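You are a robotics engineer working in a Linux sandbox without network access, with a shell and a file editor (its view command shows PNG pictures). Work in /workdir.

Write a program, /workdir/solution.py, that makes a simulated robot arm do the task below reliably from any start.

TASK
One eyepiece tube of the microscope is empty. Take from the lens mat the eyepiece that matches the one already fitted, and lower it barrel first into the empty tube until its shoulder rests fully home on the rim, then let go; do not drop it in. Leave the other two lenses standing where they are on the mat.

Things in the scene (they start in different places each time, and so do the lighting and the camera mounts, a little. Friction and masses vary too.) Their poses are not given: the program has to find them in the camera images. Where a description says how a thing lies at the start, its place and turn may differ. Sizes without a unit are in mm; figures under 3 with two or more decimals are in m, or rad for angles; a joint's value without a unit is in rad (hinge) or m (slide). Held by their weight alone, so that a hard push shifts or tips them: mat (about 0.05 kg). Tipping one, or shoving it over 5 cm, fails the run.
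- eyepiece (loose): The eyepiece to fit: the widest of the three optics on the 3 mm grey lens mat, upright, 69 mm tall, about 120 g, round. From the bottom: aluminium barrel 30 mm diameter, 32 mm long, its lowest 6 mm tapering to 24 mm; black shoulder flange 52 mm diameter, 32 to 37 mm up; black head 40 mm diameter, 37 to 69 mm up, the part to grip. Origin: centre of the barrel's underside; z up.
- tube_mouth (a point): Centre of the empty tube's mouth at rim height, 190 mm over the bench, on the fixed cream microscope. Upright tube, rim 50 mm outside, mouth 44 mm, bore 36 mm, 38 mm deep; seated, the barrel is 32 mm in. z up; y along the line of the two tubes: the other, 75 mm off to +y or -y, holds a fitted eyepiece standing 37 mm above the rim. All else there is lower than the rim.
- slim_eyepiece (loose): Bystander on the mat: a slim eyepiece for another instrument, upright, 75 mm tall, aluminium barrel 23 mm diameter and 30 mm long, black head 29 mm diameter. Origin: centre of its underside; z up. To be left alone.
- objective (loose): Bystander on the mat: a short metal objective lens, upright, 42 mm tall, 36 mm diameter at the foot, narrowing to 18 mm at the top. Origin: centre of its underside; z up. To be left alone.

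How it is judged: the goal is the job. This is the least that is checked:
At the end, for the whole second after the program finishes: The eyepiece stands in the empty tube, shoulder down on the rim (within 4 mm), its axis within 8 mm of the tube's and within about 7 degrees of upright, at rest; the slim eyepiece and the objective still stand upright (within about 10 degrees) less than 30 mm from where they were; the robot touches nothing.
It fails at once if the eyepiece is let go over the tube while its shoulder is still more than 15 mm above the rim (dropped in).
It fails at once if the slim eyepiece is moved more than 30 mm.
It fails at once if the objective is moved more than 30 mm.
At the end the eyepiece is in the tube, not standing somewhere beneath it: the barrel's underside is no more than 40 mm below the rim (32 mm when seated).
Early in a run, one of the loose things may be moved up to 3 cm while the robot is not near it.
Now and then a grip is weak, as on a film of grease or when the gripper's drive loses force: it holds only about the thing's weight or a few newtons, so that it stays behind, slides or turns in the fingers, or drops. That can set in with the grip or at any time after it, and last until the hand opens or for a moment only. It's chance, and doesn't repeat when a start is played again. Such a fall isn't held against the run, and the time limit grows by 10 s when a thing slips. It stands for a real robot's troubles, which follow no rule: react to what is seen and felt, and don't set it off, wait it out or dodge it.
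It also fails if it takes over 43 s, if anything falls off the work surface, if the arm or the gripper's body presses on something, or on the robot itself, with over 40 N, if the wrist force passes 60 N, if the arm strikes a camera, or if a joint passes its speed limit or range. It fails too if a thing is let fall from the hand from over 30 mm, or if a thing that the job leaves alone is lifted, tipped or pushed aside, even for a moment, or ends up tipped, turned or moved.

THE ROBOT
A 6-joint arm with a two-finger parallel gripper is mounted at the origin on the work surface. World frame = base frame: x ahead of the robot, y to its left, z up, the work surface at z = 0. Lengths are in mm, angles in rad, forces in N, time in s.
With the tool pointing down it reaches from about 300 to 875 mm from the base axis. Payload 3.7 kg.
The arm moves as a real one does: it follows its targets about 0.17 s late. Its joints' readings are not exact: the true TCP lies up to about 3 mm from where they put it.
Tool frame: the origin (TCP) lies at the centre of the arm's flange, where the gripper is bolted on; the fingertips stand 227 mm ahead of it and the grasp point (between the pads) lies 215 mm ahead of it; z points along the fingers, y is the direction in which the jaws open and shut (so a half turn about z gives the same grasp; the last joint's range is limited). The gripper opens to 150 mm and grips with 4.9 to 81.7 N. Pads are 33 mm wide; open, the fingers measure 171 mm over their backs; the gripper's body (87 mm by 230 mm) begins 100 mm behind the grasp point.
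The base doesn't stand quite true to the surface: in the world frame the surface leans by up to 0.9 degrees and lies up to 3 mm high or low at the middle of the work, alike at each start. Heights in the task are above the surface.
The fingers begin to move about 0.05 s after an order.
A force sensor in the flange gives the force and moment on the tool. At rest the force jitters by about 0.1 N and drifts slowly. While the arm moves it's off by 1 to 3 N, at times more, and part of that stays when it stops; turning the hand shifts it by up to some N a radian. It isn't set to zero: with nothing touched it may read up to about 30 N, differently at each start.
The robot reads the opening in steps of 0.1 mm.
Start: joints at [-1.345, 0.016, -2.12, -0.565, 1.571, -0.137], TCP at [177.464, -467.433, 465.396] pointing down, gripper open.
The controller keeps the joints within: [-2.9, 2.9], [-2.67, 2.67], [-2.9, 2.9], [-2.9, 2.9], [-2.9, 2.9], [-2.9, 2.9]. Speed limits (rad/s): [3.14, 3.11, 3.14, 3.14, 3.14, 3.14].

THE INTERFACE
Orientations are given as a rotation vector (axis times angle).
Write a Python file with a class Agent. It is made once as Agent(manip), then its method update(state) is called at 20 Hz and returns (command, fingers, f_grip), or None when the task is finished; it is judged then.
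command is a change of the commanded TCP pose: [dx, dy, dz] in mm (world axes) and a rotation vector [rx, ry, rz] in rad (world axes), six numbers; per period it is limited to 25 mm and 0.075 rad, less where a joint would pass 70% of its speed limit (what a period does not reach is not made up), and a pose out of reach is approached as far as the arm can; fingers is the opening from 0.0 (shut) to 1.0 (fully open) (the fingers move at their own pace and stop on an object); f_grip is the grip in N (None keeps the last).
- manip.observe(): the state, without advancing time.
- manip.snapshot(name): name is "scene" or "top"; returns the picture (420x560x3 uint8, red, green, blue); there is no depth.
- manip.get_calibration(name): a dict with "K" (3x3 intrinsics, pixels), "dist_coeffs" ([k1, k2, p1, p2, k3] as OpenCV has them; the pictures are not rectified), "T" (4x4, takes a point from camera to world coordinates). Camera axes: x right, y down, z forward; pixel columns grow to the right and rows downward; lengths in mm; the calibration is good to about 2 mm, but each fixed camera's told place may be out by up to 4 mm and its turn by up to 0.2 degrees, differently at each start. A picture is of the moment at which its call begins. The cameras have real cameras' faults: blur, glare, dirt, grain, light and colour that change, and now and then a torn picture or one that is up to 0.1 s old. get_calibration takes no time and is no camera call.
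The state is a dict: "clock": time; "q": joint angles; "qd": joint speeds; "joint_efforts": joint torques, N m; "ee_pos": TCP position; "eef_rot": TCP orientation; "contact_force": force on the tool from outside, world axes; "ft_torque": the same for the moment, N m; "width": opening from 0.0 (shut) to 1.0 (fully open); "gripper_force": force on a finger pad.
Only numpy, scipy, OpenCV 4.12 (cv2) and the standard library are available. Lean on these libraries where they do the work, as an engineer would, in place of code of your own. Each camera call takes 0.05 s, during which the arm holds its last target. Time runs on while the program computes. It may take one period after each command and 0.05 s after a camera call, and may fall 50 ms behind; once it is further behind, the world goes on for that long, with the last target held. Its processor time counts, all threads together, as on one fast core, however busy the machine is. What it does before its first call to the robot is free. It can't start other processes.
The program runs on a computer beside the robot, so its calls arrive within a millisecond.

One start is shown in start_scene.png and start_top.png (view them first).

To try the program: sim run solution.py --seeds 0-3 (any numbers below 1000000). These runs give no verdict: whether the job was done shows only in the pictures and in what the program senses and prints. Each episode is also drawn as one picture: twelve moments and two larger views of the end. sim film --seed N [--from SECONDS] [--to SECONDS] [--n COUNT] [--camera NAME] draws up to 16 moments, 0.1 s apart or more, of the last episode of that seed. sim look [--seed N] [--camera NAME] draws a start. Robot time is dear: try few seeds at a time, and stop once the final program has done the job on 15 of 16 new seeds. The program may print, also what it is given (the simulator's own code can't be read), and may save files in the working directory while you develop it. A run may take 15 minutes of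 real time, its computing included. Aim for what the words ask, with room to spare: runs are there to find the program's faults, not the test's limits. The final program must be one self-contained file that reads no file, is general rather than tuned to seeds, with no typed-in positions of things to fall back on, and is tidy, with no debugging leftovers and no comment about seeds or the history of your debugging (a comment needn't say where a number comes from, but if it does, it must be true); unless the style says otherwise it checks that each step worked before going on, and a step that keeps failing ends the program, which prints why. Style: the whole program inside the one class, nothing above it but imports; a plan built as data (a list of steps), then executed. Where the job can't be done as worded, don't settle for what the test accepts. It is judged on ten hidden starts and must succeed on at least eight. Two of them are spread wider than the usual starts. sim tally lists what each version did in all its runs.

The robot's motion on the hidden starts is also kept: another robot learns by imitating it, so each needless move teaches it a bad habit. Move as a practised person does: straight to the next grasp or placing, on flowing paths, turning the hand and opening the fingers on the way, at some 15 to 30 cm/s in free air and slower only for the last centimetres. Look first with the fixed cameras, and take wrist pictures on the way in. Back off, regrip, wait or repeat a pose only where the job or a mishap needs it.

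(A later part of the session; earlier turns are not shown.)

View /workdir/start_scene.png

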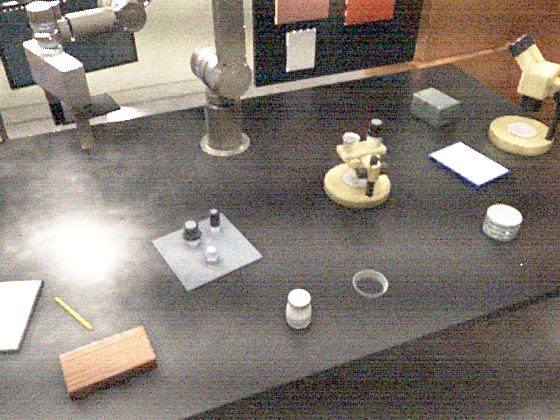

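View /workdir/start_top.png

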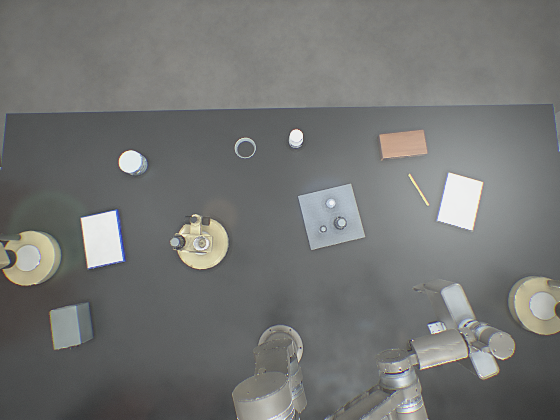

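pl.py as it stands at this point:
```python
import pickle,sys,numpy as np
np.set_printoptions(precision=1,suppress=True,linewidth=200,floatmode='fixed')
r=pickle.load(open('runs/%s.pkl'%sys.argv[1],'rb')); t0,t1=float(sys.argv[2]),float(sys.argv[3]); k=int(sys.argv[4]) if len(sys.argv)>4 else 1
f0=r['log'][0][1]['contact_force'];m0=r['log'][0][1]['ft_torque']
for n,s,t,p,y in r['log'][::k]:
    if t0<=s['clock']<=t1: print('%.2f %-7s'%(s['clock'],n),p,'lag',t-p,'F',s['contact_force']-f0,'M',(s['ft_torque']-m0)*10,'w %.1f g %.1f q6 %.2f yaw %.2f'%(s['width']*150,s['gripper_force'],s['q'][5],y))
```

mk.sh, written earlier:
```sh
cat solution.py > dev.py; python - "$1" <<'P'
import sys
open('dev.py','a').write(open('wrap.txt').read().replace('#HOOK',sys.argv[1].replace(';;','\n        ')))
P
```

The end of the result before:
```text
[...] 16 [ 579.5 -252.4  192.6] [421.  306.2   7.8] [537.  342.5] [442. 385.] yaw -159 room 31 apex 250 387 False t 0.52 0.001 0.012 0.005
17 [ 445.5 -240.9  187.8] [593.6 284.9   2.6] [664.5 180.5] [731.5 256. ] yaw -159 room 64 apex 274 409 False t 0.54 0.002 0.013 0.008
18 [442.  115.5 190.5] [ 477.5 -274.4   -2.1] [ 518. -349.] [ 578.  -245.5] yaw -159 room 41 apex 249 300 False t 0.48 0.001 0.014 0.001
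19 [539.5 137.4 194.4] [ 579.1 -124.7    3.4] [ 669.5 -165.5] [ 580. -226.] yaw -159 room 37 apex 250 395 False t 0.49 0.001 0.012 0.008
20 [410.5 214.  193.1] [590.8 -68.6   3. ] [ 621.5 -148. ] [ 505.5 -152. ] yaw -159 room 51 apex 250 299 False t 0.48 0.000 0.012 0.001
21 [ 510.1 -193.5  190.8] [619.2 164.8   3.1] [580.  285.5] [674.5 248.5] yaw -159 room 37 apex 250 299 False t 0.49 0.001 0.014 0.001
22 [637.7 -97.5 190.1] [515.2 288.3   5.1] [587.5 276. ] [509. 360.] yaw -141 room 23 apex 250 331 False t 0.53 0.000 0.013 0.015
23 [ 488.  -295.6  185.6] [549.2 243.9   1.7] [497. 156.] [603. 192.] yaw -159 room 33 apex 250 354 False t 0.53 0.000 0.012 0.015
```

```bash
cd /workdir; sh mk.sh "if n in ('grip','carry','insert','release'): s.manip.snapshot('scene'); s.manip.snapshot('top')"; sim run dev.py --seeds 0-1 --film; ls runs pics
```

```text
seed 0: ran (15.62 s, 0.47 s of it while the program computed)
  peaks (forces smoothed over 0.04 s; joint_speed as a share of its limit): {'wrist_N': 10.94, 'joint_speed': 0.21}
  printed:
      look 0.00-0.45 [ 177.4 -467.3  250.1] w 150.0
    key 3763723 mouth [ 504.9 -275.7  195. ] {'eyepiece': [642.1, 112.5, 10.1], 'slim': [563.0, 119.0, 3.0], 'objective': [640.5, 200.0, 3.0]}
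      reach 0.45-4.92 [642.  112.8  67.6] w 68.0
      grip 4.92-5.32 [642.5 112.8  67.1] w 39.4
      carry 5.32-8.27 [ 504.6 -275.4  271.5] w 39.4
      insert 8.27-12.97 [ 506.3 -276.6  216.9] w 39.4
      release 12.97-14.22 [ 504.9 -275.7  292.3] w 54.0
    The eyepiece is seated.
seed 1: ran (15.29 s, 0.44 s of it while the program computed)
  peaks (forces smoothed over 0.04 s; joint_speed as a share of its limit): {'wrist_N': 11.77, 'joint_speed': 0.19}
  printed:
      look 0.00-0.45 [ 177.4 -467.3  250.1] w 150.0
    key 3612715 mouth [454.8 315.8 191.2] {'eyepiece': [631.5, -157.4, -1.9], 'slim': [520.5, -36.0, 3.0], 'objective': [627.5, -72.5, 3.0]}
      reach 0.45-4.24 [ 631.7 -156.7   55.4] w 68.0
      grip 4.24-4.64 [ 631.8 -157.4   55. ] w 39.6
      carry 4.64-8.09 [454.9 314.8 268.3] w 39.6
      insert 8.09-12.59 [456.6 316.7 215.6] w 39.6
      release 12.59-13.89 [454.9 315.8 291.6] w 54.0
    The eyepiece is seated.
seed 0 drawn, picture: /workdir/pics/film_26_0.png
seed 1 drawn, picture: /workdir/pics/film_26_1.png
2 run
pics:
film_26_0.png
film_26_1.png
look_1.png

runs:
3612715.pkl
3763723.pkl
```

View /workdir/pics/film_26_0.png

```bash
cd /workdir; python pl.py 3763723 0 8 3;python pl.py 3763723 8 14; python pl.py 3612715 7.5 13 2
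```

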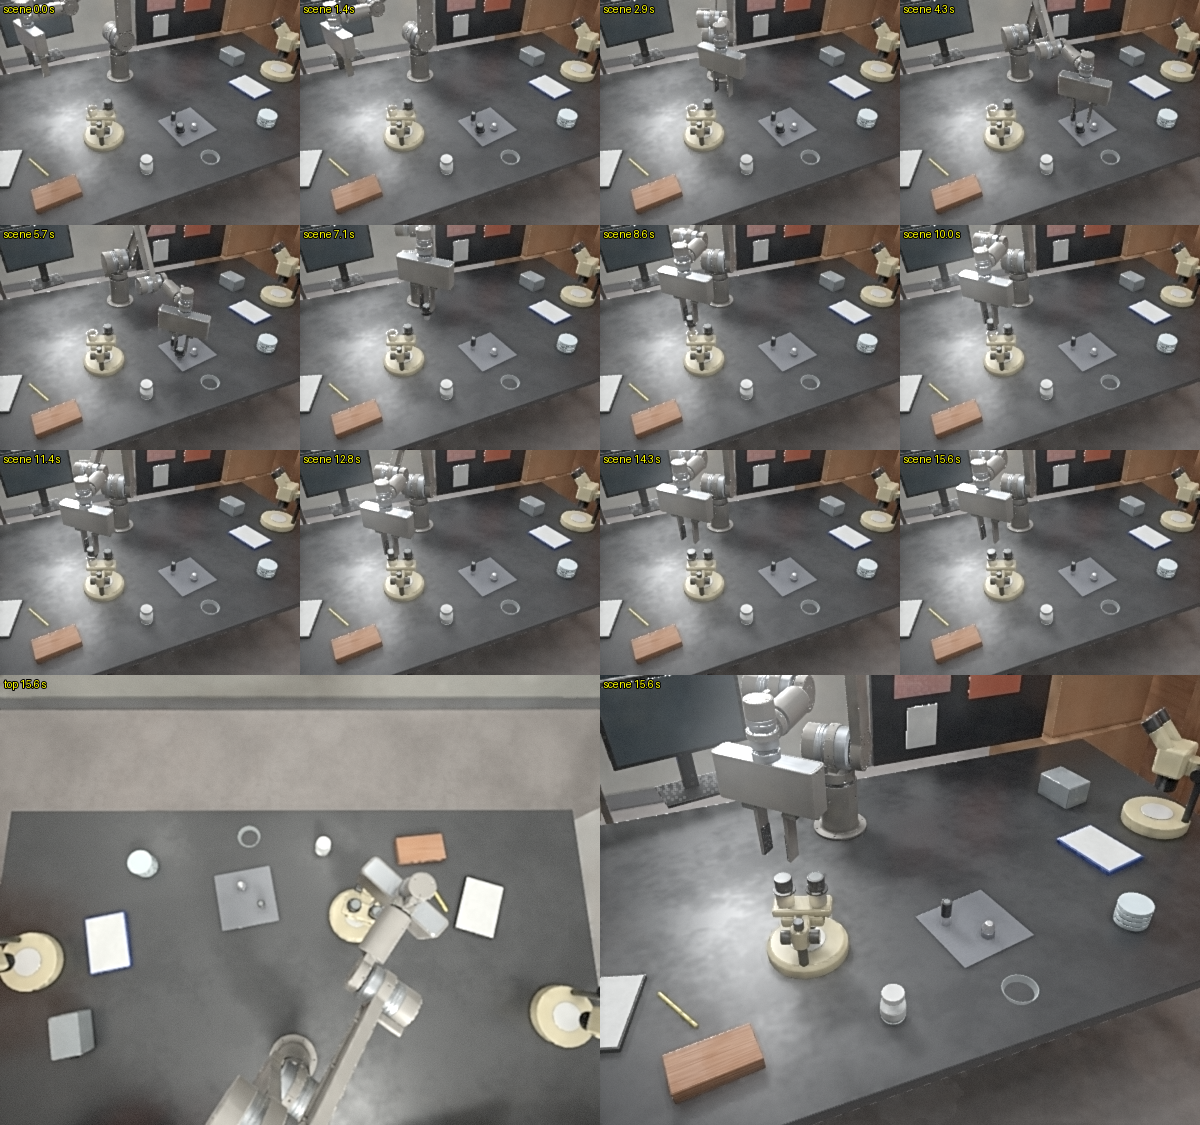

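```text
0.00 look    [ 177.4 -467.3  250.1] lag [ 0.0 -0.2 -0.0] F [0.0 0.0 0.0] M [0.0 0.0 0.0] w 150.0 g 0.0 q6 -0.14 yaw -2.78
1.02 reach   [ 177.5 -467.5  250.3] lag [ 5.5  6.9 -1.8] F [ 0.0 -0.2 -0.3] M [-0.1  0.3  0.2] w 146.2 g 0.0 q6 -0.14 yaw -2.78
1.17 reach   [ 180.6 -463.5  249.4] lag [16.3 20.2 -4.6] F [-0.7 -0.5 -0.3] M [-0.5  0.6 -0.1] w 122.2 g 0.0 q6 -0.13 yaw -2.78
1.32 reach   [ 191.5 -449.9  246.4] lag [27.6 34.5 -6.7] F [-1.9 -0.3 -0.9] M [-0.3  0.7  0.2] w 95.7 g 0.0 q6 -0.10 yaw -2.77
1.47 reach   [ 210.7 -426.3  242.0] lag [34.5 43.4 -7.1] F [-0.7 -0.3 -0.4] M [-0.4  0.6  0.0] w 71.5 g 0.0 q6 -0.06 yaw -2.75
1.62 reach   [ 235.3 -395.7  237.0] lag [36.0 45.4 -6.4] F [-0.7  0.5  0.7] M [-0.2  0.0 -0.0] w 68.1 g 0.0 q6 0.00 yaw -2.73
1.77 reach   [ 261.3 -363.4  232.7] lag [36.3 45.8 -5.8] F [-0.9  1.5 -1.2] M [-0.0  0.2 -0.1] w 68.0 g 0.0 q6 0.06 yaw -2.70
1.92 reach   [ 287.3 -330.8  228.8] lag [36.4 45.9 -5.3] F [0.5 0.1 0.3] M [-0.0  0.2 -0.0] w 68.0 g 0.0 q6 0.13 yaw -2.67
2.07 reach   [ 313.4 -298.2  225.3] lag [36.5 45.9 -5.0] F [-0.8 -0.8 -1.0] M [-0.2  0.6 -0.0] w 68.0 g 0.0 q6 0.19 yaw -2.64
2.22 reach   [ 339.6 -265.6  222.7] lag [36.5 46.0 -5.6] F [-2.5 -1.0 -0.1] M [-0.3  0.6  0.0] w 68.0 g 0.0 q6 0.26 yaw -2.61
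2.37 reach   [ 365.5 -232.8  219.7] lag [36.7 46.0 -5.7] F [-1.9 -0.0 -0.8] M [-0.2  0.5 -0.2] w 68.0 g 0.0 q6 0.33 yaw -2.58
2.52 reach   [ 391.0 -199.8  215.9] lag [37.4 45.6 -5.3] F [-2.0 -0.3 -0.5] M [-0.1  0.5 -0.1] w 68.0 g 0.0 q6 0.39 yaw -2.54
2.67 reach   [ 417.1 -167.2  212.8] lag [37.5 45.7 -5.8] F [-1.5  0.4 -0.6] M [0.0 0.3 0.0] w 68.0 g 0.0 q6 0.45 yaw -2.51
2.82 reach   [ 443.2 -134.7  209.4] lag [37.6 45.7 -6.4] F [-1.3  0.5  0.1] M [ 0.0  0.4 -0.0] w 68.0 g 0.0 q6 0.51 yaw -2.48
2.97 reach   [ 469.2 -102.1  205.6] lag [37.6 45.7 -7.4] F [-1.3  0.8  0.5] M [ 0.1  0.5 -0.0] w 68.0 g 0.0 q6 0.56 yaw -2.44
3.12 reach   [495.2 -69.5 201.3] lag [37.6 45.7 -8.7] F [-1.5  0.1 -0.7] M [-0.0  0.6  0.1] w 68.0 g 0.0 q6 0.61 yaw -2.41
3.27 reach   [521.2 -37.0 196.1] lag [ 37.5  45.5 -10.5] F [-1.8 -0.2  0.9] M [-0.3  0.7 -0.2] w 68.0 g 0.0 q6 0.65 yaw -2.39
3.47 reach   [552.3   2.3 187.9] lag [ 32.0  38.1 -11.6] F [-2.8  0.4 -0.2] M [-0.1  0.7  0.1] w 68.0 g 0.0 q6 0.70 yaw -2.37
3.67 reach   [580.9  37.6 178.7] lag [ 27.5  32.8 -14.6] F [-2.3  0.9 -0.3] M [ 0.6  0.0 -0.1] w 68.0 g 0.0 q6 0.75 yaw -2.36
3.82 reach   [599.0  60.6 169.9] lag [ 28.6  33.9 -21.9] F [-1.0 -0.3  0.2] M [-0.4  0.7 -0.1] w 68.0 g 0.0 q6 0.78 yaw -2.36
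4.02 reach   [621.1  88.5 154.1] lag [ 18.8  21.3 -27.6] F [-3.1  1.3  0.6] M [-0.0  0.8  0.0] w 68.0 g 0.0 q6 0.82 yaw -2.36
4.22 reach   [636.2 107.7 132.0] lag [  5.8   4.8 -28.8] F [-1.5 -0.2  0.6] M [ 0.3  0.5 -0.0] w 68.0 g 0.0 q6 0.85 yaw -2.36
4.37 reach   [641.5 112.2 113.9] lag [  0.6   0.3 -28.8] F [-2.9  0.5 -0.4] M [-0.1  0.4 -0.1] w 68.0 g 0.0 q6 0.86 yaw -2.36
4.52 reach   [642.0 112.9  94.0] lag [  0.1  -0.4 -21.3] F [-2.4  0.2 -0.7] M [-0.2  0.7 -0.1] w 68.0 g 0.0 q6 0.86 yaw -2.36
4.67 reach   [642.0 112.9  78.9] lag [  0.1  -0.4 -12.5] F [-2.4 -0.4 -1.1] M [-0.1  0.7  0.1] w 68.0 g 0.0 q6 0.86 yaw -2.36
4.82 reach   [642.0 112.9  69.8] lag [ 0.1 -0.3 -3.7] F [-2.2  0.0 -0.7] M [-0.3  0.6 -0.1] w 68.0 g 0.0 q6 0.86 yaw -2.36
4.97 grip    [642.2 112.9  67.3] lag [-0.1 -0.4 -1.2] F [-2.4  0.3 -0.3] M [-0.0  0.7 -0.0] w 68.0 g 0.0 q6 0.86 yaw -2.36
5.12 grip    [642.4 112.9  67.2] lag [-0.4 -0.4 -1.1] F [-2.6  0.1 -0.1] M [-0.2  0.5 -0.1] w 48.8 g 0.0 q6 0.86 yaw -2.36
5.27 grip    [642.5 112.8  67.1] lag [-0.4 -0.3 -1.0] F [-2.6 -0.2  1.7] M [-0.1  0.8 -0.1] w 39.4 g 25.0 q6 0.86 yaw -2.36
5.52 carry   [642.5 112.8  67.0] lag [-0.4 -0.3  8.1] F [-3.2 -0.4  3.4] M [-0.8  1.3 -0.0] w 39.4 g 25.0 q6 0.86 yaw -2.36
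5.67 carry   [640.1 112.7  69.0] lag [ 0.4 -4.8 27.8] F [-1.4  0.1 -2.1] M [-0.1  0.6 -0.2] w 39.4 g 25.0 q6 0.86 yaw -2.36
5.82 carry   [640.0 110.1  86.7] lag [ -6.2 -21.0  40.0] F [-1.9  0.3 -1.6] M [0.6 0.4 0.1] w 39.4 g 25.0 q6 0.85 yaw -2.36
5.97 carry   [636.9  97.0 114.6] lag [-12.1 -33.4  44.1] F [-0.8  1.0 -0.3] M [ 0.5  0.4 -0.2] w 39.4 g 25.0 q6 0.83 yaw -2.36
6.12 carry   [629.5  74.2 146.4] lag [-14.4 -38.1  42.6] F [-2.4  0.7 -1.6] M [ 0.1  0.6 -0.1] w 39.4 g 25.0 q6 0.80 yaw -2.36
6.27 carry   [620.3  47.6 177.4] lag [-15.3 -40.3  40.5] F [-3.5 -0.4 -1.4] M [0.0 0.4 0.0] w 39.4 g 25.0 q6 0.76 yaw -2.36
6.42 carry   [609.5  19.4 206.1] lag [-15.1 -41.9  39.4] F [-4.1  0.9 -2.5] M [-0.0  0.9  0.1] w 39.4 g 25.0 q6 0.71 yaw -2.36
6.57 carry   [599.2  -9.9 234.3] lag [-15.7 -43.4  37.5] F [-3.4 -0.9 -2.0] M [-0.0  0.5 -0.0] w 39.4 g 25.0 q6 0.66 yaw -2.36
6.72 carry   [588.5 -40.3 261.2] lag [-16.3 -44.9  35.5] F [-1.7 -0.5 -0.6] M [-0.1  0.6 -0.0] w 39.4 g 25.0 q6 0.61 yaw -2.36
6.87 carry   [577.3 -71.8 286.7] lag [-16.9 -46.7  32.9] F [-2.3  0.8 -0.1] M [0.3 0.9 0.1] w 39.4 g 25.0 q6 0.55 yaw -2.36
7.02 carry   [ 565.8 -104.5  310.4] lag [-17.6 -48.7  29.2] F [-2.4  0.3 -1.0] M [-0.1  0.5 -0.1] w 39.4 g 25.0 q6 0.49 yaw -2.36
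7.17 carry   [ 553.8 -138.6  331.6] lag [-18.6 -51.4  23.3] F [-1.9  2.2  0.5] M [ 0.2  0.5 -0.0] w 39.4 g 25.0 q6 0.42 yaw -2.36
7.32 carry   [ 541.2 -174.6  349.1] lag [-19.3 -52.9  10.9] F [-1.7  1.0 -0.8] M [0.2 0.7 0.0] w 39.4 g 25.0 q6 0.36 yaw -2.36
7.47 carry   [ 528.2 -211.9  358.9] lag [-16.8 -45.2 -12.2] F [-2.3  0.9 -1.2] M [-0.5  0.2 -0.1] w 39.4 g 25.0 q6 0.29 yaw -2.36
7.62 carry   [ 516.6 -244.7  355.2] lag [-10.0 -26.2 -33.5] F [-2.2 -0.4 -0.7] M [-0.9  0.9 -0.2] w 39.4 g 25.0 q6 0.23 yaw -2.36
7.77 carry   [ 509.0 -264.8  334.5] lag [ -3.9 -10.2 -36.0] F [-2.8  0.2 -1.1] M [-0.7  0.7  0.1] w 39.4 g 25.0 q6 0.19 yaw -2.36
7.92 carry   [ 505.6 -272.8  310.1] lag [ -0.7  -2.9 -29.7] F [-2.6  1.8 -0.9] M [-0.5  0.9 -0.1] w 39.4 g 25.0 q6 0.18 yaw -2.36
8.02 carry   [ 504.8 -274.6  296.1] lag [  0.1  -1.1 -24.5] F [-2.4 -0.5 -1.6] M [-0.3  0.7 -0.1] w 39.4 g 25.0 q6 0.17 yaw -2.36
8.07 carry   [ 504.6 -275.0  290.0] lag [  0.3  -0.7 -21.8] F [-3.0  0.7 -1.5] M [-0.4  0.9 -0.0] w 39.4 g 25.0 q6 0.17 yaw -2.36
8.12 carry   [ 504.5 -275.2  284.4] lag [  0.4  -0.5 -19.1] F [-2.8  0.1 -1.2] M [-0.3  0.6 -0.1] w 39.4 g 25.0 q6 0.17 yaw -2.36
8.17 carry   [ 504.4 -275.3  279.5] lag [  0.4  -0.4 -16.3] F [-3.3 -0.0 -1.3] M [-0.3  0.8 -0.0] w 39.4 g 25.0 q6 0.17 yaw -2.36
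8.22 carry   [ 504.5 -275.4  275.3] lag [  0.3  -0.3 -12.3] F [-3.1  0.6 -1.1] M [-0.2  0.7 -0.0] w 39.4 g 25.0 q6 0.17 yaw -2.36
8.27 insert  [ 504.6 -275.4  271.5] lag [ 0.2 -0.3 -9.2] F [-2.2  0.4 -1.6] M [-0.4  0.6  0.0] w 39.4 g 25.0 q6 0.17 yaw -2.36
8.42 insert  [ 504.7 -275.4  265.0] lag [ 0.2 -0.3 -3.2] F [-2.8  0.3 -1.4] M [-0.3  0.8  0.1] w 39.4 g 25.0 q6 0.17 yaw -2.36
8.47 insert  [ 504.9 -275.6  264.5] lag [-0.0 -0.1 -3.3] F [-2.5  0.1 -1.2] M [-0.1  0.4  0.0] w 39.4 g 25.0 q6 0.17 yaw -2.36
8.52 insert  [ 505.1 -275.7  264.2] lag [-0.2  0.0 -3.6] F [-2.3  0.3 -1.2] M [-0.2  0.7  0.1] w 39.4 g 25.0 q6 0.17 yaw -2.36
8.57 insert  [ 505.2 -275.8  263.7] lag [-0.3  0.1 -3.8] F [-2.0  0.4 -1.1] M [-0.1  0.6  0.0] w 39.4 g 25.0 q6 0.17 yaw -2.36
8.62 insert  [ 505.2 -275.8  263.1] lag [-0.3  0.1 -3.7] F [-2.4 -0.7 -1.4] M [-0.3  0.7 -0.2] w 39.4 g 25.0 q6 0.17 yaw -2.36
8.67 insert  [ 505.2 -275.7  262.3] lag [-0.3  0.0 -3.5] F [-2.6 -0.2 -1.6] M [-0.1  1.0 -0.1] w 39.4 g 25.0 q6 0.17 yaw -2.36
8.72 insert  [ 505.1 -275.7  261.6] lag [-0.2 -0.0 -3.4] F [-2.1 -0.0 -0.8] M [-0.1  0.7 -0.1] w 39.4 g 25.0 q6 0.17 yaw -2.36
8.77 insert  [ 505.0 -275.7  260.8] lag [-0.1 -0.0 -3.2] F [-1.7  0.2 -1.6] M [-0.2  0.5 -0.1] w 39.4 g 25.0 q6 0.17 yaw -2.36
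8.82 insert  [ 505.0 -275.7  260.1] lag [-0.1 -0.0 -3.1] F [-2.6  0.6 -1.7] M [ 0.0  0.8 -0.0] w 39.4 g 25.0 q6 0.17 yaw -2.36
8.87 insert  [ 505.0 -275.7  259.4] lag [-0.1 -0.1 -3.0] F [-2.5  0.4 -1.4] M [-0.1  0.7 -0.0] w 39.4 g 25.0 q6 0.17 yaw -2.36
8.92 insert  [ 505.0 -275.6  258.7] lag [-0.1 -0.1 -3.0] F [-2.5  0.1 -0.9] M [-0.1  0.9 -0.0] w 39.4 g 25.0 q6 0.17 yaw -2.36
8.97 insert  [ 505.0 -275.7  258.1] lag [-0.1 -0.0 -3.0] F [-2.8 -0.6 -0.8] M [-0.3  0.8  0.2] w 39.4 g 25.0 q6 0.17 yaw -2.36
9.02 insert  [ 505.0 -275.7  257.5] lag [-0.1 -0.1 -2.9] F [-2.8 -0.2 -1.0] M [-0.3  0.9 -0.1] w 39.4 g 25.0 q6 0.17 yaw -2.36
9.07 insert  [ 505.0 -275.7  256.9] lag [-0.1 -0.1 -2.9] F [-2.9 -0.6 -1.2] M [-0.3  0.8 -0.2] w 39.4 g 25.0 q6 0.17 yaw -2.36
9.12 insert  [ 505.0 -275.6  256.2] lag [-0.1 -0.1 -2.9] F [-2.7 -0.4 -1.2] M [-0.2  0.7 -0.2] w 39.4 g 25.0 q6 0.17 yaw -2.36
9.17 insert  [ 505.0 -275.6  255.6] lag [-0.1 -0.1 -2.9] F [-2.2  0.1 -1.2] M [-0.3  0.6  0.1] w 39.4 g 25.0 q6 0.17 yaw -2.36
9.22 insert  [ 505.0 -275.6  255.0] lag [-0.1 -0.1 -2.9] F [-2.6 -0.4 -1.0] M [-0.3  0.9  0.0] w 39.4 g 25.0 q6 0.17 yaw -2.36
9.27 insert  [ 505.0 -275.6  254.4] lag [-0.1 -0.1 -2.9] F [-2.1  0.2 -0.5] M [-0.1  0.6  0.2] w 39.4 g 25.0 q6 0.17 yaw -2.36
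9.32 insert  [ 505.0 -275.6  253.8] lag [-0.1 -0.1 -2.9] F [-2.2  0.2 -1.0] M [-0.1  0.6 -0.1] w 39.4 g 25.0 q6 0.17 yaw -2.36
9.37 insert  [ 505.0 -275.6  253.2] lag [-0.1 -0.1 -2.8] F [-1.6  0.4 -1.4] M [0.1 0.4 0.0] w 39.4 g 25.0 q6 0.17 yaw -2.36
9.42 insert  [ 505.0 -275.6  252.6] lag [-0.1 -0.1 -2.9] F [-2.3 -0.1 -1.4] M [-0.2  0.7 -0.0] w 39.4 g 25.0 q6 0.17 yaw -2.36
9.47 insert  [ 505.0 -275.6  252.0] lag [-0.1 -0.1 -2.9] F [-2.2 -0.3 -1.3] M [-0.3  0.6 -0.2] w 39.4 g 25.0 q6 0.17 yaw -2.36
9.52 insert  [ 505.0 -275.6  251.4] lag [-0.1 -0.1 -2.8] F [-2.2 -0.1 -1.7] M [-0.3  0.6  0.0] w 39.4 g 25.0 q6 0.17 yaw -2.36
9.57 insert  [ 505.0 -275.6  250.8] lag [-0.1 -0.1 -2.9] F [-2.3 -0.1 -1.1] M [-0.2  0.7 -0.1] w 39.4 g 25.0 q6 0.17 yaw -2.36
9.62 insert  [ 505.0 -275.6  250.2] lag [-0.1 -0.1 -2.8] F [-2.0 -0.2 -1.0] M [-0.2  0.7 -0.2] w 39.4 g 25.0 q6 0.17 yaw -2.36
9.67 insert  [ 504.9 -275.6  249.6] lag [-0.1 -0.1 -2.8] F [-2.8 -0.8 -0.8] M [-0.3  0.7 -0.2] w 39.4 g 25.0 q6 0.17 yaw -2.36
9.72 insert  [ 505.0 -275.6  249.0] lag [-0.1 -0.1 -2.8] F [-2.6 -0.5 -1.5] M [-0.4  0.8 -0.1] w 39.4 g 25.0 q6 0.17 yaw -2.36
9.77 insert  [ 505.0 -275.6  248.4] lag [-0.1 -0.1 -2.8] F [-2.8 -0.1 -1.0] M [-0.3  0.6 -0.2] w 39.4 g 25.0 q6 0.17 yaw -2.36
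9.82 insert  [ 505.0 -275.6  247.8] lag [-0.1 -0.1 -2.8] F [-1.9 -0.0 -1.1] M [-0.2  0.6  0.1] w 39.4 g 25.0 q6 0.17 yaw -2.36
9.87 insert  [ 504.9 -275.6  247.2] lag [-0.1 -0.1 -2.8] F [-2.4 -0.0 -1.2] M [-0.1  0.7 -0.2] w 39.4 g 25.0 q6 0.17 yaw -2.36
9.92 insert  [ 505.0 -275.6  246.6] lag [-0.1 -0.1 -2.9] F [-2.3  0.0 -0.6] M [-0.1  0.7  0.0] w 39.4 g 25.0 q6 0.17 yaw -2.36
9.97 insert  [ 505.0 -275.6  246.0] lag [-0.1 -0.1 -2.9] F [-3.0 -0.5 -1.2] M [-0.4  0.8 -0.2] w 39.4 g 25.0 q6 0.17 yaw -2.36
10.02 insert  [ 505.0 -275.6  245.4] lag [-0.1 -0.1 -2.8] F [-3.1 -0.1 -1.3] M [-0.3  0.8 -0.2] w 39.4 g 25.0 q6 0.17 yaw -2.36
10.07 insert  [ 505.0 -275.6  244.8] lag [-0.1 -0.1 -2.8] F [-2.3  0.2 -1.2] M [-0.1  0.8 -0.2] w 39.4 g 25.0 q6 0.17 yaw -2.36
10.12 insert  [ 505.0 -275.6  244.2] lag [-0.1 -0.1 -2.8] F [-1.7  0.4 -1.1] M [-0.0  0.6 -0.2] w 39.4 g 25.0 q6 0.17 yaw -2.36
10.17 insert  [ 505.0 -275.6  243.6] lag [-0.1 -0.1 -2.8] F [-2.2  0.7 -1.1] M [0.0 0.6 0.1] w 39.4 g 25.0 q6 0.17 yaw -2.36
10.22 insert  [ 505.0 -275.6  243.0] lag [-0.1 -0.1 -2.8] F [-2.5 -0.0 -1.3] M [-0.2  0.7 -0.3] w 39.4 g 25.0 q6 0.17 yaw -2.36
10.27 insert  [ 505.0 -275.6  242.4] lag [-0.1 -0.1 -2.8] F [-2.3 -0.1 -1.5] M [-0.4  0.6 -0.2] w 39.4 g 25.0 q6 0.17 yaw -2.36
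10.32 insert  [ 505.0 -275.6  241.8] lag [-0.1 -0.1 -2.9] F [-2.2 -0.5 -1.1] M [-0.3  0.8  0.0] w 39.4 g 25.0 q6 0.17 yaw -2.36
10.37 insert  [ 505.0 -275.6  241.2] lag [-0.1 -0.1 -2.8] F [-2.6 -0.2 -0.9] M [-0.3  0.5 -0.1] w 39.4 g 25.0 q6 0.17 yaw -2.36
10.42 insert  [ 505.0 -275.6  240.6] lag [-0.1 -0.1 -2.8] F [-2.4  0.3 -0.8] M [-0.2  0.6 -0.2] w 39.4 g 25.0 q6 0.17 yaw -2.36
10.47 insert  [ 505.0 -275.6  240.0] lag [-0.1 -0.1 -2.8] F [-1.8  0.8 -1.2] M [ 0.1  0.5 -0.1] w 39.4 g 25.0 q6 0.17 yaw -2.36
10.52 insert  [ 505.0 -275.6  239.4] lag [-0.1 -0.1 -2.8] F [-2.4  0.5 -1.4] M [0.1 0.7 0.1] w 39.4 g 25.0 q6 0.17 yaw -2.36
10.57 insert  [ 505.0 -275.6  238.8] lag [-0.1 -0.1 -2.9] F [-2.4 -0.1 -1.1] M [-0.3  0.5 -0.1] w 39.4 g 25.0 q6 0.17 yaw -2.36
10.62 insert  [ 505.0 -275.6  238.2] lag [-0.1 -0.1 -2.8] F [-2.2  0.1 -0.9] M [-0.1  0.5 -0.3] w 39.4 g 25.0 q6 0.17 yaw -2.36
10.67 insert  [ 505.0 -275.6  237.6] lag [-0.1 -0.1 -2.9] F [-1.6 -0.1 -0.6] M [-0.2  0.4  0.0] w 39.4 g 25.0 q6 0.17 yaw -2.36
10.72 insert  [ 505.0 -275.6  237.0] lag [-0.1 -0.1 -2.8] F [-2.2 -0.1 -0.2] M [-0.2  0.3 -0.1] w 39.4 g 25.0 q6 0.17 yaw -2.36
10.77 insert  [ 504.9 -275.6  236.4] lag [-0.1 -0.1 -2.8] F [-2.8  0.2 -0.7] M [-0.2  0.5  0.1] w 39.4 g 25.0 q6 0.17 yaw -2.36
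10.82 insert  [ 505.0 -275.6  235.8] lag [-0.1 -0.1 -2.8] F [-2.5 -0.1 -0.8] M [-0.3  0.6  0.1] w 39.4 g 25.0 q6 0.17 yaw -2.36
10.87 insert  [ 505.0 -275.6  235.2] lag [-0.1 -0.1 -2.8] F [-2.7  0.2 -0.8] M [-0.1  0.7 -0.0] w 39.4 g 25.0 q6 0.17 yaw -2.36
10.92 insert  [ 505.0 -275.6  234.6] lag [-0.1 -0.1 -2.8] F [-2.0  0.3 -1.3] M [ 0.1  0.7 -0.0] w 39.4 g 25.0 q6 0.17 yaw -2.36
10.97 insert  [ 505.0 -275.6  234.0] lag [-0.1 -0.1 -2.8] F [-2.1  0.4 -1.4] M [-0.1  0.6 -0.0] w 39.4 g 25.0 q6 0.17 yaw -2.36
11.02 insert  [ 504.9 -275.7  233.4] lag [-0.1 -0.1 -2.8] F [-2.0  0.0 -1.5] M [-0.2  0.6  0.0] w 39.4 g 25.0 q6 0.17 yaw -2.36
11.07 insert  [ 505.0 -275.6  232.8] lag [-0.1 -0.1 -2.8] F [-2.2  0.2 -1.6] M [-0.3  0.8  0.0] w 39.4 g 25.0 q6 0.17 yaw -2.36
11.12 insert  [ 504.9 -275.6  232.2] lag [-0.1 -0.1 -2.8] F [-3.0 -0.4 -1.7] M [-0.3  0.8 -0.1] w 39.4 g 25.0 q6 0.17 yaw -2.36
11.17 insert  [ 505.0 -275.6  231.6] lag [-0.1 -0.1 -2.8] F [-3.1  0.1 -1.7] M [-0.3  0.7 -0.2] w 39.4 g 25.0 q6 0.17 yaw -2.36
11.22 insert  [ 505.0 -275.6  231.0] lag [-0.1 -0.1 -2.8] F [-3.1  0.4 -2.3] M [-0.3  0.7  0.0] w 39.4 g 25.0 q6 0.17 yaw -2.36
11.27 insert  [ 505.0 -275.6  230.4] lag [-0.1 -0.1 -2.8] F [-3.0  0.1 -1.3] M [-0.3  0.8 -0.1] w 39.4 g 25.0 q6 0.17 yaw -2.36
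11.32 insert  [ 504.9 -275.6  229.8] lag [-0.1 -0.1 -2.8] F [-2.9 -0.3 -1.6] M [-0.2  0.9 -0.2] w 39.4 g 25.0 q6 0.17 yaw -2.36
11.37 insert  [ 505.0 -275.6  229.2] lag [-0.1 -0.1 -2.8] F [-3.1 -0.0 -1.3] M [-0.2  0.8 -0.1] w 39.4 g 25.0 q6 0.17 yaw -2.36
11.42 insert  [ 505.0 -275.6  228.6] lag [-0.1 -0.1 -2.8] F [-2.5 -0.4 -1.7] M [-0.1  0.9 -0.1] w 39.4 g 25.0 q6 0.17 yaw -2.36
11.47 insert  [ 505.0 -275.6  228.0] lag [-0.1 -0.1 -2.9] F [-2.6  0.1 -1.9] M [-0.2  0.7 -0.1] w 39.4 g 25.0 q6 0.17 yaw -2.36
11.52 insert  [ 505.0 -275.6  227.4] lag [-0.1 -0.1 -2.8] F [-2.4  0.2 -1.5] M [-0.0  0.6  0.0] w 39.4 g 25.0 q6 0.17 yaw -2.36
11.57 insert  [ 505.0 -275.6  226.8] lag [-0.1 -0.1 -2.8] F [-2.3  0.5 -1.4] M [-0.1  0.6 -0.0] w 39.4 g 25.0 q6 0.17 yaw -2.36
11.62 insert  [ 505.0 -275.6  226.2] lag [-0.1 -0.1 -2.8] F [-2.6  0.3 -1.1] M [-0.1  0.6  0.2] w 39.4 g 25.0 q6 0.17 yaw -2.36
11.67 insert  [ 504.9 -275.6  225.6] lag [-0.1 -0.1 -2.8] F [-2.5 -0.2 -1.0] M [-0.1  0.5  0.1] w 39.4 g 25.0 q6 0.17 yaw -2.36
11.72 insert  [ 505.0 -275.6  225.0] lag [-0.1 -0.1 -2.8] F [-1.9 -0.0 -1.1] M [-0.2  0.4 -0.0] w 39.4 g 25.0 q6 0.17 yaw -2.36
11.77 insert  [ 504.9 -275.6  224.4] lag [-0.1 -0.1 -2.8] F [-2.2 -0.2 -1.2] M [-0.2  0.6 -0.0] w 39.4 g 25.0 q6 0.17 yaw -2.36
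11.82 insert  [ 505.0 -275.6  223.8] lag [-0.1 -0.1 -2.8] F [-2.0 -0.0 -1.5] M [-0.2  0.5 -0.1] w 39.4 g 25.0 q6 0.17 yaw -2.36
11.87 insert  [ 505.0 -275.6  223.2] lag [-0.1 -0.1 -2.8] F [-2.6 -0.0 -1.5] M [-0.1  0.9 -0.0] w 39.4 g 25.0 q6 0.17 yaw -2.36
11.92 insert  [ 505.0 -275.6  222.6] lag [-0.1 -0.1 -2.8] F [-1.3  0.2 -1.1] M [-0.0  0.2 -0.0] w 39.4 g 25.0 q6 0.17 yaw -2.36
11.97 insert  [ 504.9 -275.6  222.0] lag [-0.1 -0.1 -2.8] F [-1.9  0.3 -1.6] M [-0.2  0.6 -0.1] w 39.4 g 25.0 q6 0.17 yaw -2.36
12.02 insert  [ 505.0 -275.6  221.4] lag [-0.1 -0.1 -2.8] F [-2.1 -0.5 -1.8] M [-0.3  0.6 -0.3] w 39.4 g 25.0 q6 0.17 yaw -2.36
12.07 insert  [ 505.0 -275.6  220.8] lag [-0.1 -0.1 -2.9] F [-1.8 -0.3 -1.6] M [-0.3  0.4 -0.1] w 39.4 g 25.0 q6 0.17 yaw -2.36
12.12 insert  [ 505.0 -275.6  220.2] lag [-0.1 -0.1 -2.8] F [-1.8  0.2 -1.1] M [ 0.0  0.5 -0.1] w 39.4 g 25.0 q6 0.17 yaw -2.36
12.17 insert  [ 505.0 -275.6  219.6] lag [-0.1 -0.1 -2.8] F [-2.3  0.1 -1.7] M [-0.1  0.8 -0.1] w 39.4 g 25.0 q6 0.17 yaw -2.36
12.22 insert  [ 505.0 -275.6  219.0] lag [-0.1 -0.1 -2.8] F [-2.5  0.3 -1.3] M [-0.1  0.6 -0.0] w 39.4 g 25.0 q6 0.17 yaw -2.36
12.27 insert  [ 505.0 -275.6  218.4] lag [-0.1 -0.1 -2.9] F [-3.0  0.3 -1.4] M [-0.2  0.9  0.1] w 39.4 g 25.0 q6 0.17 yaw -2.36
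12.32 insert  [ 505.0 -275.6  217.8] lag [-0.1 -0.1 -2.9] F [-2.4  0.7 -1.3] M [ 0.2  0.7 -0.1] w 39.4 g 25.0 q6 0.17 yaw -2.36
12.37 insert  [ 505.0 -275.6  217.2] lag [-0.1 -0.1 -2.8] F [-2.4  0.6 -0.8] M [ 0.1  0.8 -0.2] w 39.4 g 25.0 q6 0.17 yaw -2.36
12.42 insert  [ 505.3 -275.9  217.1] lag [-0.7  0.2 -3.3] F [-3.9  0.8  2.7] M [1.0 2.3 0.2] w 39.4 g 25.0 q6 0.17 yaw -2.36
12.47 insert  [ 505.6 -276.1  217.0] lag [-1.0  0.4 -3.3] F [-3.7  1.2  5.7] M [1.8 3.1 0.2] w 39.4 g 25.0 q6 0.17 yaw -2.36
12.52 insert  [ 505.9 -276.2  217.0] lag [-1.3  0.6 -3.2] F [-3.5  1.1  7.7] M [2.5 3.5 0.0] w 39.4 g 25.0 q6 0.17 yaw -2.36
12.57 insert  [ 506.1 -276.4  217.0] lag [-1.5  0.8 -3.2] F [-3.8  1.5  9.3] M [3.1 3.6 0.1] w 39.4 g 25.0 q6 0.17 yaw -2.36
12.62 insert  [ 506.2 -276.5  217.0] lag [-1.6  0.9 -3.2] F [-3.8  1.2 10.3] M [3.6 3.4 0.3] w 39.4 g 25.0 q6 0.17 yaw -2.36
12.67 insert  [ 506.3 -276.6  216.9] lag [-1.7  0.9 -3.2] F [-4.2  1.1 10.2] M [3.6 3.4 0.1] w 39.4 g 25.0 q6 0.17 yaw -2.36
12.72 insert  [ 506.3 -276.6  216.9] lag [-1.7  1.0 -3.2] F [-3.9  1.4 10.0] M [3.8 3.4 0.3] w 39.4 g 25.0 q6 0.17 yaw -2.36
12.77 insert  [ 506.3 -276.6  216.9] lag [-1.7  1.0 -3.1] F [-4.0  1.4 10.7] M [4.3 4.1 0.3] w 39.4 g 25.0 q6 0.17 yaw -2.36
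12.82 insert  [ 506.3 -276.6  216.9] lag [-1.7  1.0 -3.2] F [-4.1  1.5 10.4] M [4.0 4.1 0.2] w 39.4 g 25.0 q6 0.17 yaw -2.36
12.87 insert  [ 506.3 -276.6  216.9] lag [-1.7  1.0 -3.2] F [-3.9  1.3 10.4] M [3.7 3.4 0.4] w 39.4 g 25.0 q6 0.17 yaw -2.36
12.92 insert  [ 506.3 -276.6  216.9] lag [-1.7  1.0 -3.2] F [-3.9  1.3 10.3] M [3.8 3.6 0.3] w 39.4 g 25.0 q6 0.17 yaw -2.36
12.97 release [ 506.3 -276.6  216.9] lag [-1.7  1.0 -3.2] F [-3.9  1.2 10.6] M [3.9 3.5 0.3] w 39.4 g 25.0 q6 0.17 yaw -2.36
13.12 release [ 506.3 -276.6  216.9] lag [-1.7  1.0 -3.2] F [-3.7  1.3 10.4] M [4.1 3.7 0.2] w 39.4 g 25.0 q6 0.17 yaw -2.36
13.17 release [ 505.9 -276.4  216.2] lag [-1.3  0.7 -2.4] F [-2.3  0.3  1.3] M [-0.3  0.5 -0.1] w 43.3 g 0.0 q6 0.17 yaw -2.36
13.22 release [ 505.3 -275.9  215.0] lag [-0.7  0.3 -1.3] F [-2.2 -0.1  0.2] M [-0.4  0.7 -0.0] w 49.6 g 0.0 q6 0.17 yaw -2.36
13.27 release [ 504.9 -275.6  214.2] lag [-0.3  0.0  2.3] F [-2.8 -0.0 -0.7] M [-0.3  0.8 -0.2] w 52.5 g 0.0 q6 0.17 yaw -2.36
13.32 release [ 504.8 -275.5  213.9] lag [-0.2 -0.1  6.9] F [-2.4 -0.7 -0.2] M [-0.4  0.8 -0.0] w 53.5 g 0.0 q6 0.17 yaw -2.36
13.37 release [ 504.5 -275.3  213.6] lag [ 0.1 -0.3 12.9] F [-2.5 -0.1  0.0] M [-0.4  0.7 -0.2] w 53.8 g 0.0 q6 0.17 yaw -2.36
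13.42 release [ 503.8 -274.9  213.5] lag [ 0.8 -0.8 20.3] F [-2.8  0.8 -0.8] M [-0.1  0.8 -0.0] w 54.0 g 0.0 q6 0.17 yaw -2.36
13.47 release [ 503.5 -274.6  215.2] lag [ 1.1 -1.0 27.1] F [-3.1  0.4 -1.1] M [-0.2  0.8 -0.1] w 54.0 g 0.0 q6 0.17 yaw -2.36
13.52 release [ 503.5 -274.6  219.1] lag [ 1.1 -1.0 31.0] F [-2.9  1.3 -1.2] M [-0.3  0.7  0.0] w 54.0 g 0.0 q6 0.17 yaw -2.36
13.57 release [ 503.8 -274.8  225.0] lag [ 0.8 -0.8 32.4] F [-2.9  0.2 -1.2] M [-0.4  0.7 -0.0] w 54.0 g 0.0 q6 0.17 yaw -2.36
13.62 release [ 504.2 -275.1  232.1] lag [ 0.4 -0.5 31.9] F [-2.9  0.4 -2.1] M [-0.5  0.7 -0.0] w 54.0 g 0.0 q6 0.17 yaw -2.36
13.67 release [ 504.5 -275.3  239.8] lag [ 0.1 -0.3 30.1] F [-1.8  0.7 -0.2] M [-0.1  0.6  0.0] w 54.0 g 0.0 q6 0.17 yaw -2.36
13.72 release [ 504.8 -275.5  247.5] lag [-0.2 -0.1 27.8] F [-2.6  1.0 -0.8] M [-0.2  0.5 -0.1] w 54.0 g 0.0 q6 0.17 yaw -2.36
13.77 release [ 505.0 -275.7  254.9] lag [-0.4  0.0 25.1] F [-2.8 -0.0  0.7] M [-0.2  0.7 -0.1] w 54.0 g 0.0 q6 0.17 yaw -2.36
13.82 release [ 505.1 -275.7  261.7] lag [-0.5  0.1 22.4] F [-3.0 -0.8 -0.5] M [-0.5  0.7  0.0] w 54.0 g 0.0 q6 0.17 yaw -2.36
13.87 release [ 505.1 -275.8  267.8] lag [-0.5  0.1 19.7] F [-3.4  0.5  0.1] M [-0.2  0.9  0.1] w 54.0 g 0.0 q6 0.17 yaw -2.36
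13.92 release [ 505.1 -275.8  273.3] lag [-0.5  0.1 16.9] F [-3.2 -1.0 -0.6] M [-0.3  0.8 -0.2] w 54.0 g 0.0 q6 0.17 yaw -2.36
13.97 release [ 505.1 -275.7  278.2] lag [-0.5  0.1 14.1] F [-3.2  0.3  1.0] M [-0.1  0.8 -0.1] w 54.0 g 0.0 q6 0.17 yaw -2.36
7.54 carry   [460.9 299.8 341.5] lag [ -5.5  14.3 -38.0] F [-0.9  0.9 -0.5] M [ 0.7 -0.0  0.1] w 39.6 g 25.0 q6 1.66 yaw -2.78
7.64 carry   [457.8 307.5 324.1] lag [ -2.9   7.9 -34.7] F [-0.7  0.3 -0.3] M [0.4 0.2 0.1] w 39.6 g 25.0 q6 1.68 yaw -2.78
7.74 carry   [456.1 311.8 307.8] lag [ -1.3   4.0 -30.0] F [-0.2 -0.5  0.8] M [ 0.3 -0.0 -0.0] w 39.6 g 25.0 q6 1.68 yaw -2.78
7.84 carry   [455.2 313.7 293.5] lag [ -0.5   2.0 -24.8] F [-0.5  1.7 -0.6] M [ 0.2 -0.2 -0.1] w 39.6 g 25.0 q6 1.69 yaw -2.78
7.94 carry   [454.9 314.4 281.5] lag [ -0.1   1.3 -19.4] F [1.1 0.0 0.2] M [-0.1 -0.1 -0.0] w 39.6 g 25.0 q6 1.69 yaw -2.78
8.04 carry   [454.8 314.6 272.0] lag [ -0.0   1.1 -12.9] F [-0.7  0.2 -1.1] M [-0.1 -0.1 -0.0] w 39.6 g 25.0 q6 1.69 yaw -2.78
8.24 insert  [454.8 315.2 261.4] lag [ 0.0  0.5 -3.4] F [-0.4  0.8 -1.4] M [ 0.1  0.0 -0.1] w 39.6 g 25.0 q6 1.69 yaw -2.78
8.34 insert  [455.1 315.6 260.4] lag [-0.3  0.1 -3.6] F [ 0.5 -0.3 -0.7] M [ 0.0 -0.2  0.0] w 39.6 g 25.0 q6 1.69 yaw -2.78
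8.44 insert  [455.1 315.8 259.3] lag [-0.3 -0.1 -3.7] F [-0.2  0.5 -1.0] M [ 0.2 -0.2  0.0] w 39.6 g 25.0 q6 1.69 yaw -2.78
8.54 insert  [454.9 315.8 257.8] lag [-0.1 -0.1 -3.4] F [-0.1  0.5 -0.9] M [ 0.1  0.0 -0.1] w 39.6 g 25.0 q6 1.69 yaw -2.78
8.64 insert  [454.8 315.8 256.3] lag [-0.0 -0.1 -3.1] F [-0.3  0.4 -0.6] M [-0.0 -0.1 -0.2] w 39.6 g 25.0 q6 1.69 yaw -2.78
8.74 insert  [454.8 315.8 255.0] lag [-0.0 -0.1 -3.0] F [ 0.3  0.2 -0.9] M [ 0.0 -0.1  0.0] w 39.6 g 25.0 q6 1.69 yaw -2.78
8.84 insert  [454.8 315.8 253.7] lag [-0.0 -0.0 -2.9] F [ 0.2  0.1 -0.2] M [-0.0  0.0  0.0] w 39.6 g 25.0 q6 1.69 yaw -2.78
8.94 insert  [454.8 315.8 252.5] lag [-0.0 -0.0 -2.9] F [-0.3  0.2 -0.9] M [-0.0 -0.1  0.0] w 39.6 g 25.0 q6 1.69 yaw -2.78
9.04 insert  [454.8 315.8 251.3] lag [-0.0 -0.0 -2.9] F [ 0.3  0.2 -1.2] M [ 0.2 -0.1 -0.0] w 39.6 g 25.0 q6 1.69 yaw -2.78
9.14 insert  [454.8 315.8 250.0] lag [ 0.0 -0.0 -2.9] F [ 0.3  0.2 -0.3] M [-0.1 -0.3 -0.0] w 39.6 g 25.0 q6 1.69 yaw -2.78
9.24 insert  [454.8 315.8 248.8] lag [ 0.0 -0.0 -2.9] F [ 0.4  0.7 -0.5] M [ 0.1 -0.2 -0.2] w 39.6 g 25.0 q6 1.69 yaw -2.78
9.34 insert  [454.8 315.8 247.6] lag [-0.0 -0.0 -2.9] F [-0.2  0.5 -0.5] M [-0.0  0.0  0.0] w 39.6 g 25.0 q6 1.69 yaw -2.78
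9.44 insert  [454.8 315.8 246.4] lag [ 0.0 -0.0 -2.8] F [-0.0  0.2 -0.6] M [-0.0 -0.1 -0.0] w 39.6 g 25.0 q6 1.69 yaw -2.78
9.54 insert  [454.8 315.8 245.3] lag [ 0.0 -0.0 -2.9] F [ 0.3  0.8 -0.6] M [-0.1  0.1 -0.2] w 39.6 g 25.0 q6 1.69 yaw -2.78
9.64 insert  [454.8 315.8 244.0] lag [ 0.0 -0.0 -2.8] F [ 0.2  0.2 -0.5] M [-0.0 -0.1 -0.0] w 39.6 g 25.0 q6 1.69 yaw -2.78
9.74 insert  [454.8 315.8 242.8] lag [ 0.0 -0.0 -2.9] F [0.3 0.4 0.3] M [-0.2 -0.0  0.1] w 39.6 g 25.0 q6 1.69 yaw -2.78
9.84 insert  [454.8 315.8 241.6] lag [ 0.0 -0.0 -2.9] F [-0.1  0.2 -0.3] M [-0.1  0.0 -0.1] w 39.6 g 25.0 q6 1.69 yaw -2.78
9.94 insert  [454.8 315.8 240.4] lag [ 0.0 -0.0 -2.9] F [-0.4  0.3 -1.1] M [-0.1 -0.2 -0.2] w 39.6 g 25.0 q6 1.69 yaw -2.78
10.04 insert  [454.8 315.8 239.2] lag [-0.0 -0.0 -2.8] F [ 0.6 -0.1 -0.5] M [-0.2 -0.1 -0.0] w 39.6 g 25.0 q6 1.69 yaw -2.78
10.14 insert  [454.8 315.8 238.0] lag [ 0.0 -0.0 -2.8] F [ 0.7 -0.1 -0.2] M [-0.1 -0.2  0.1] w 39.6 g 25.0 q6 1.69 yaw -2.78
10.24 insert  [454.8 315.8 236.8] lag [ 0.0 -0.0 -2.9] F [ 0.5  0.2 -0.6] M [0.2 0.1 0.1] w 39.6 g 25.0 q6 1.69 yaw -2.78
10.34 insert  [454.8 315.8 235.6] lag [ 0.0 -0.0 -2.8] F [ 0.7  0.1 -0.7] M [-0.0 -0.1 -0.1] w 39.6 g 25.0 q6 1.69 yaw -2.78
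10.44 insert  [454.8 315.8 234.4] lag [ 0.0 -0.0 -2.8] F [0.6 0.4 0.1] M [ 0.1 -0.2  0.1] w 39.6 g 25.0 q6 1.69 yaw -2.78
10.54 insert  [454.8 315.8 233.3] lag [ 0.0 -0.0 -2.9] F [ 0.1  0.5 -1.0] M [ 0.2 -0.3 -0.0] w 39.6 g 25.0 q6 1.69 yaw -2.78
10.64 insert  [454.8 315.8 232.0] lag [ 0.0 -0.0 -2.9] F [ 0.4  0.0 -0.9] M [ 0.0 -0.2  0.1] w 39.6 g 25.0 q6 1.69 yaw -2.78
10.74 insert  [454.8 315.8 230.8] lag [-0.0 -0.0 -2.9] F [ 0.7  0.1 -0.7] M [ 0.1 -0.2  0.1] w 39.6 g 25.0 q6 1.69 yaw -2.78
10.84 insert  [454.8 315.8 229.6] lag [ 0.0 -0.0 -2.8] F [ 0.5  0.6 -0.6] M [ 0.1 -0.2  0.0] w 39.6 g 25.0 q6 1.69 yaw -2.78
10.94 insert  [454.8 315.8 228.4] lag [ 0.0 -0.0 -2.9] F [ 0.4  0.6 -0.6] M [ 0.1 -0.2  0.1] w 39.6 g 25.0 q6 1.69 yaw -2.78
11.04 insert  [454.8 315.8 227.2] lag [ 0.0 -0.0 -2.8] F [ 0.2  0.4 -0.8] M [-0.0 -0.1  0.1] w 39.6 g 25.0 q6 1.69 yaw -2.78
11.14 insert  [454.7 315.8 226.0] lag [ 0.0 -0.0 -2.8] F [ 0.4  0.4 -1.3] M [0.1 0.0 0.1] w 39.6 g 25.0 q6 1.69 yaw -2.78
11.24 insert  [454.8 315.8 224.9] lag [-0.0 -0.0 -2.9] F [-0.0  0.2 -1.0] M [ 0.1 -0.1 -0.0] w 39.6 g 25.0 q6 1.69 yaw -2.78
11.34 insert  [454.8 315.8 223.6] lag [ 0.0 -0.0 -2.8] F [ 0.1  0.6 -0.7] M [ 0.0 -0.2 -0.1] w 39.6 g 25.0 q6 1.69 yaw -2.78
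11.44 insert  [454.8 315.8 222.4] lag [ 0.0 -0.0 -2.9] F [ 0.3 -0.4 -0.8] M [ 0.1 -0.2  0.1] w 39.6 g 25.0 q6 1.69 yaw -2.78
11.54 insert  [454.8 315.8 221.2] lag [ 0.0 -0.0 -2.9] F [ 0.1  0.3 -0.6] M [ 0.0 -0.1  0.0] w 39.6 g 25.0 q6 1.69 yaw -2.78
11.64 insert  [454.8 315.8 220.1] lag [ 0.0 -0.0 -2.9] F [ 0.4  0.0 -0.8] M [-0.0 -0.1 -0.0] w 39.6 g 25.0 q6 1.69 yaw -2.78
11.74 insert  [454.8 315.8 218.8] lag [ 0.0 -0.0 -2.8] F [ 0.6  0.2 -0.9] M [-0.1  0.0 -0.1] w 39.6 g 25.0 q6 1.69 yaw -2.78
11.84 insert  [454.8 315.8 217.7] lag [-0.0 -0.0 -2.9] F [-0.1 -0.6 -0.3] M [-0.1  0.1 -0.2] w 39.6 g 25.0 q6 1.69 yaw -2.78
11.94 insert  [454.8 315.8 216.4] lag [ 0.0 -0.0 -2.9] F [ 0.4 -0.2 -0.6] M [-0.1 -0.3  0.1] w 39.6 g 25.0 q6 1.69 yaw -2.78
12.04 insert  [455.2 316.0 215.8] lag [-0.4 -0.3 -3.4] F [ 0.2 -0.5  3.6] M [-0.7  0.5 -0.1] w 39.6 g 25.0 q6 1.69 yaw -2.78
12.14 insert  [455.9 316.4 215.7] lag [-1.1 -0.6 -3.3] F [-1.6 -0.6  8.7] M [-2.0  2.1 -0.2] w 39.6 g 25.0 q6 1.69 yaw -2.78
12.24 insert  [456.4 316.6 215.6] lag [-1.6 -0.9 -3.2] F [-2.0 -0.7 11.3] M [-2.4  2.5 -0.1] w 39.6 g 25.0 q6 1.69 yaw -2.78
12.34 insert  [456.5 316.7 215.6] lag [-1.8 -1.0 -3.2] F [-2.1 -1.1 11.4] M [-2.8  2.8 -0.1] w 39.6 g 25.0 q6 1.69 yaw -2.78
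12.44 insert  [456.6 316.7 215.6] lag [-1.8 -1.0 -3.2] F [-2.3 -1.2 12.1] M [-3.1  3.3 -0.3] w 39.6 g 25.0 q6 1.69 yaw -2.78
12.54 insert  [456.6 316.7 215.6] lag [-1.8 -1.0 -3.2] F [-2.5 -1.0 11.7] M [-2.9  3.3 -0.1] w 39.6 g 25.0 q6 1.69 yaw -2.78
12.74 release [456.6 316.7 215.6] lag [-1.8 -1.0 -3.2] F [-2.6 -1.2 12.2] M [-2.9  3.5 -0.3] w 39.6 g 25.0 q6 1.69 yaw -2.78
12.84 release [455.4 316.1 213.7] lag [-0.7 -0.4 -1.3] F [0.8 0.5 0.3] M [-0.2 -0.1  0.1] w 49.7 g 0.0 q6 1.69 yaw -2.78
12.94 release [454.8 315.8 212.5] lag [-0.0 -0.1  6.9] F [0.7 0.5 0.0] M [-0.1 -0.1  0.2] w 53.5 g 0.0 q6 1.69 yaw -2.78
```

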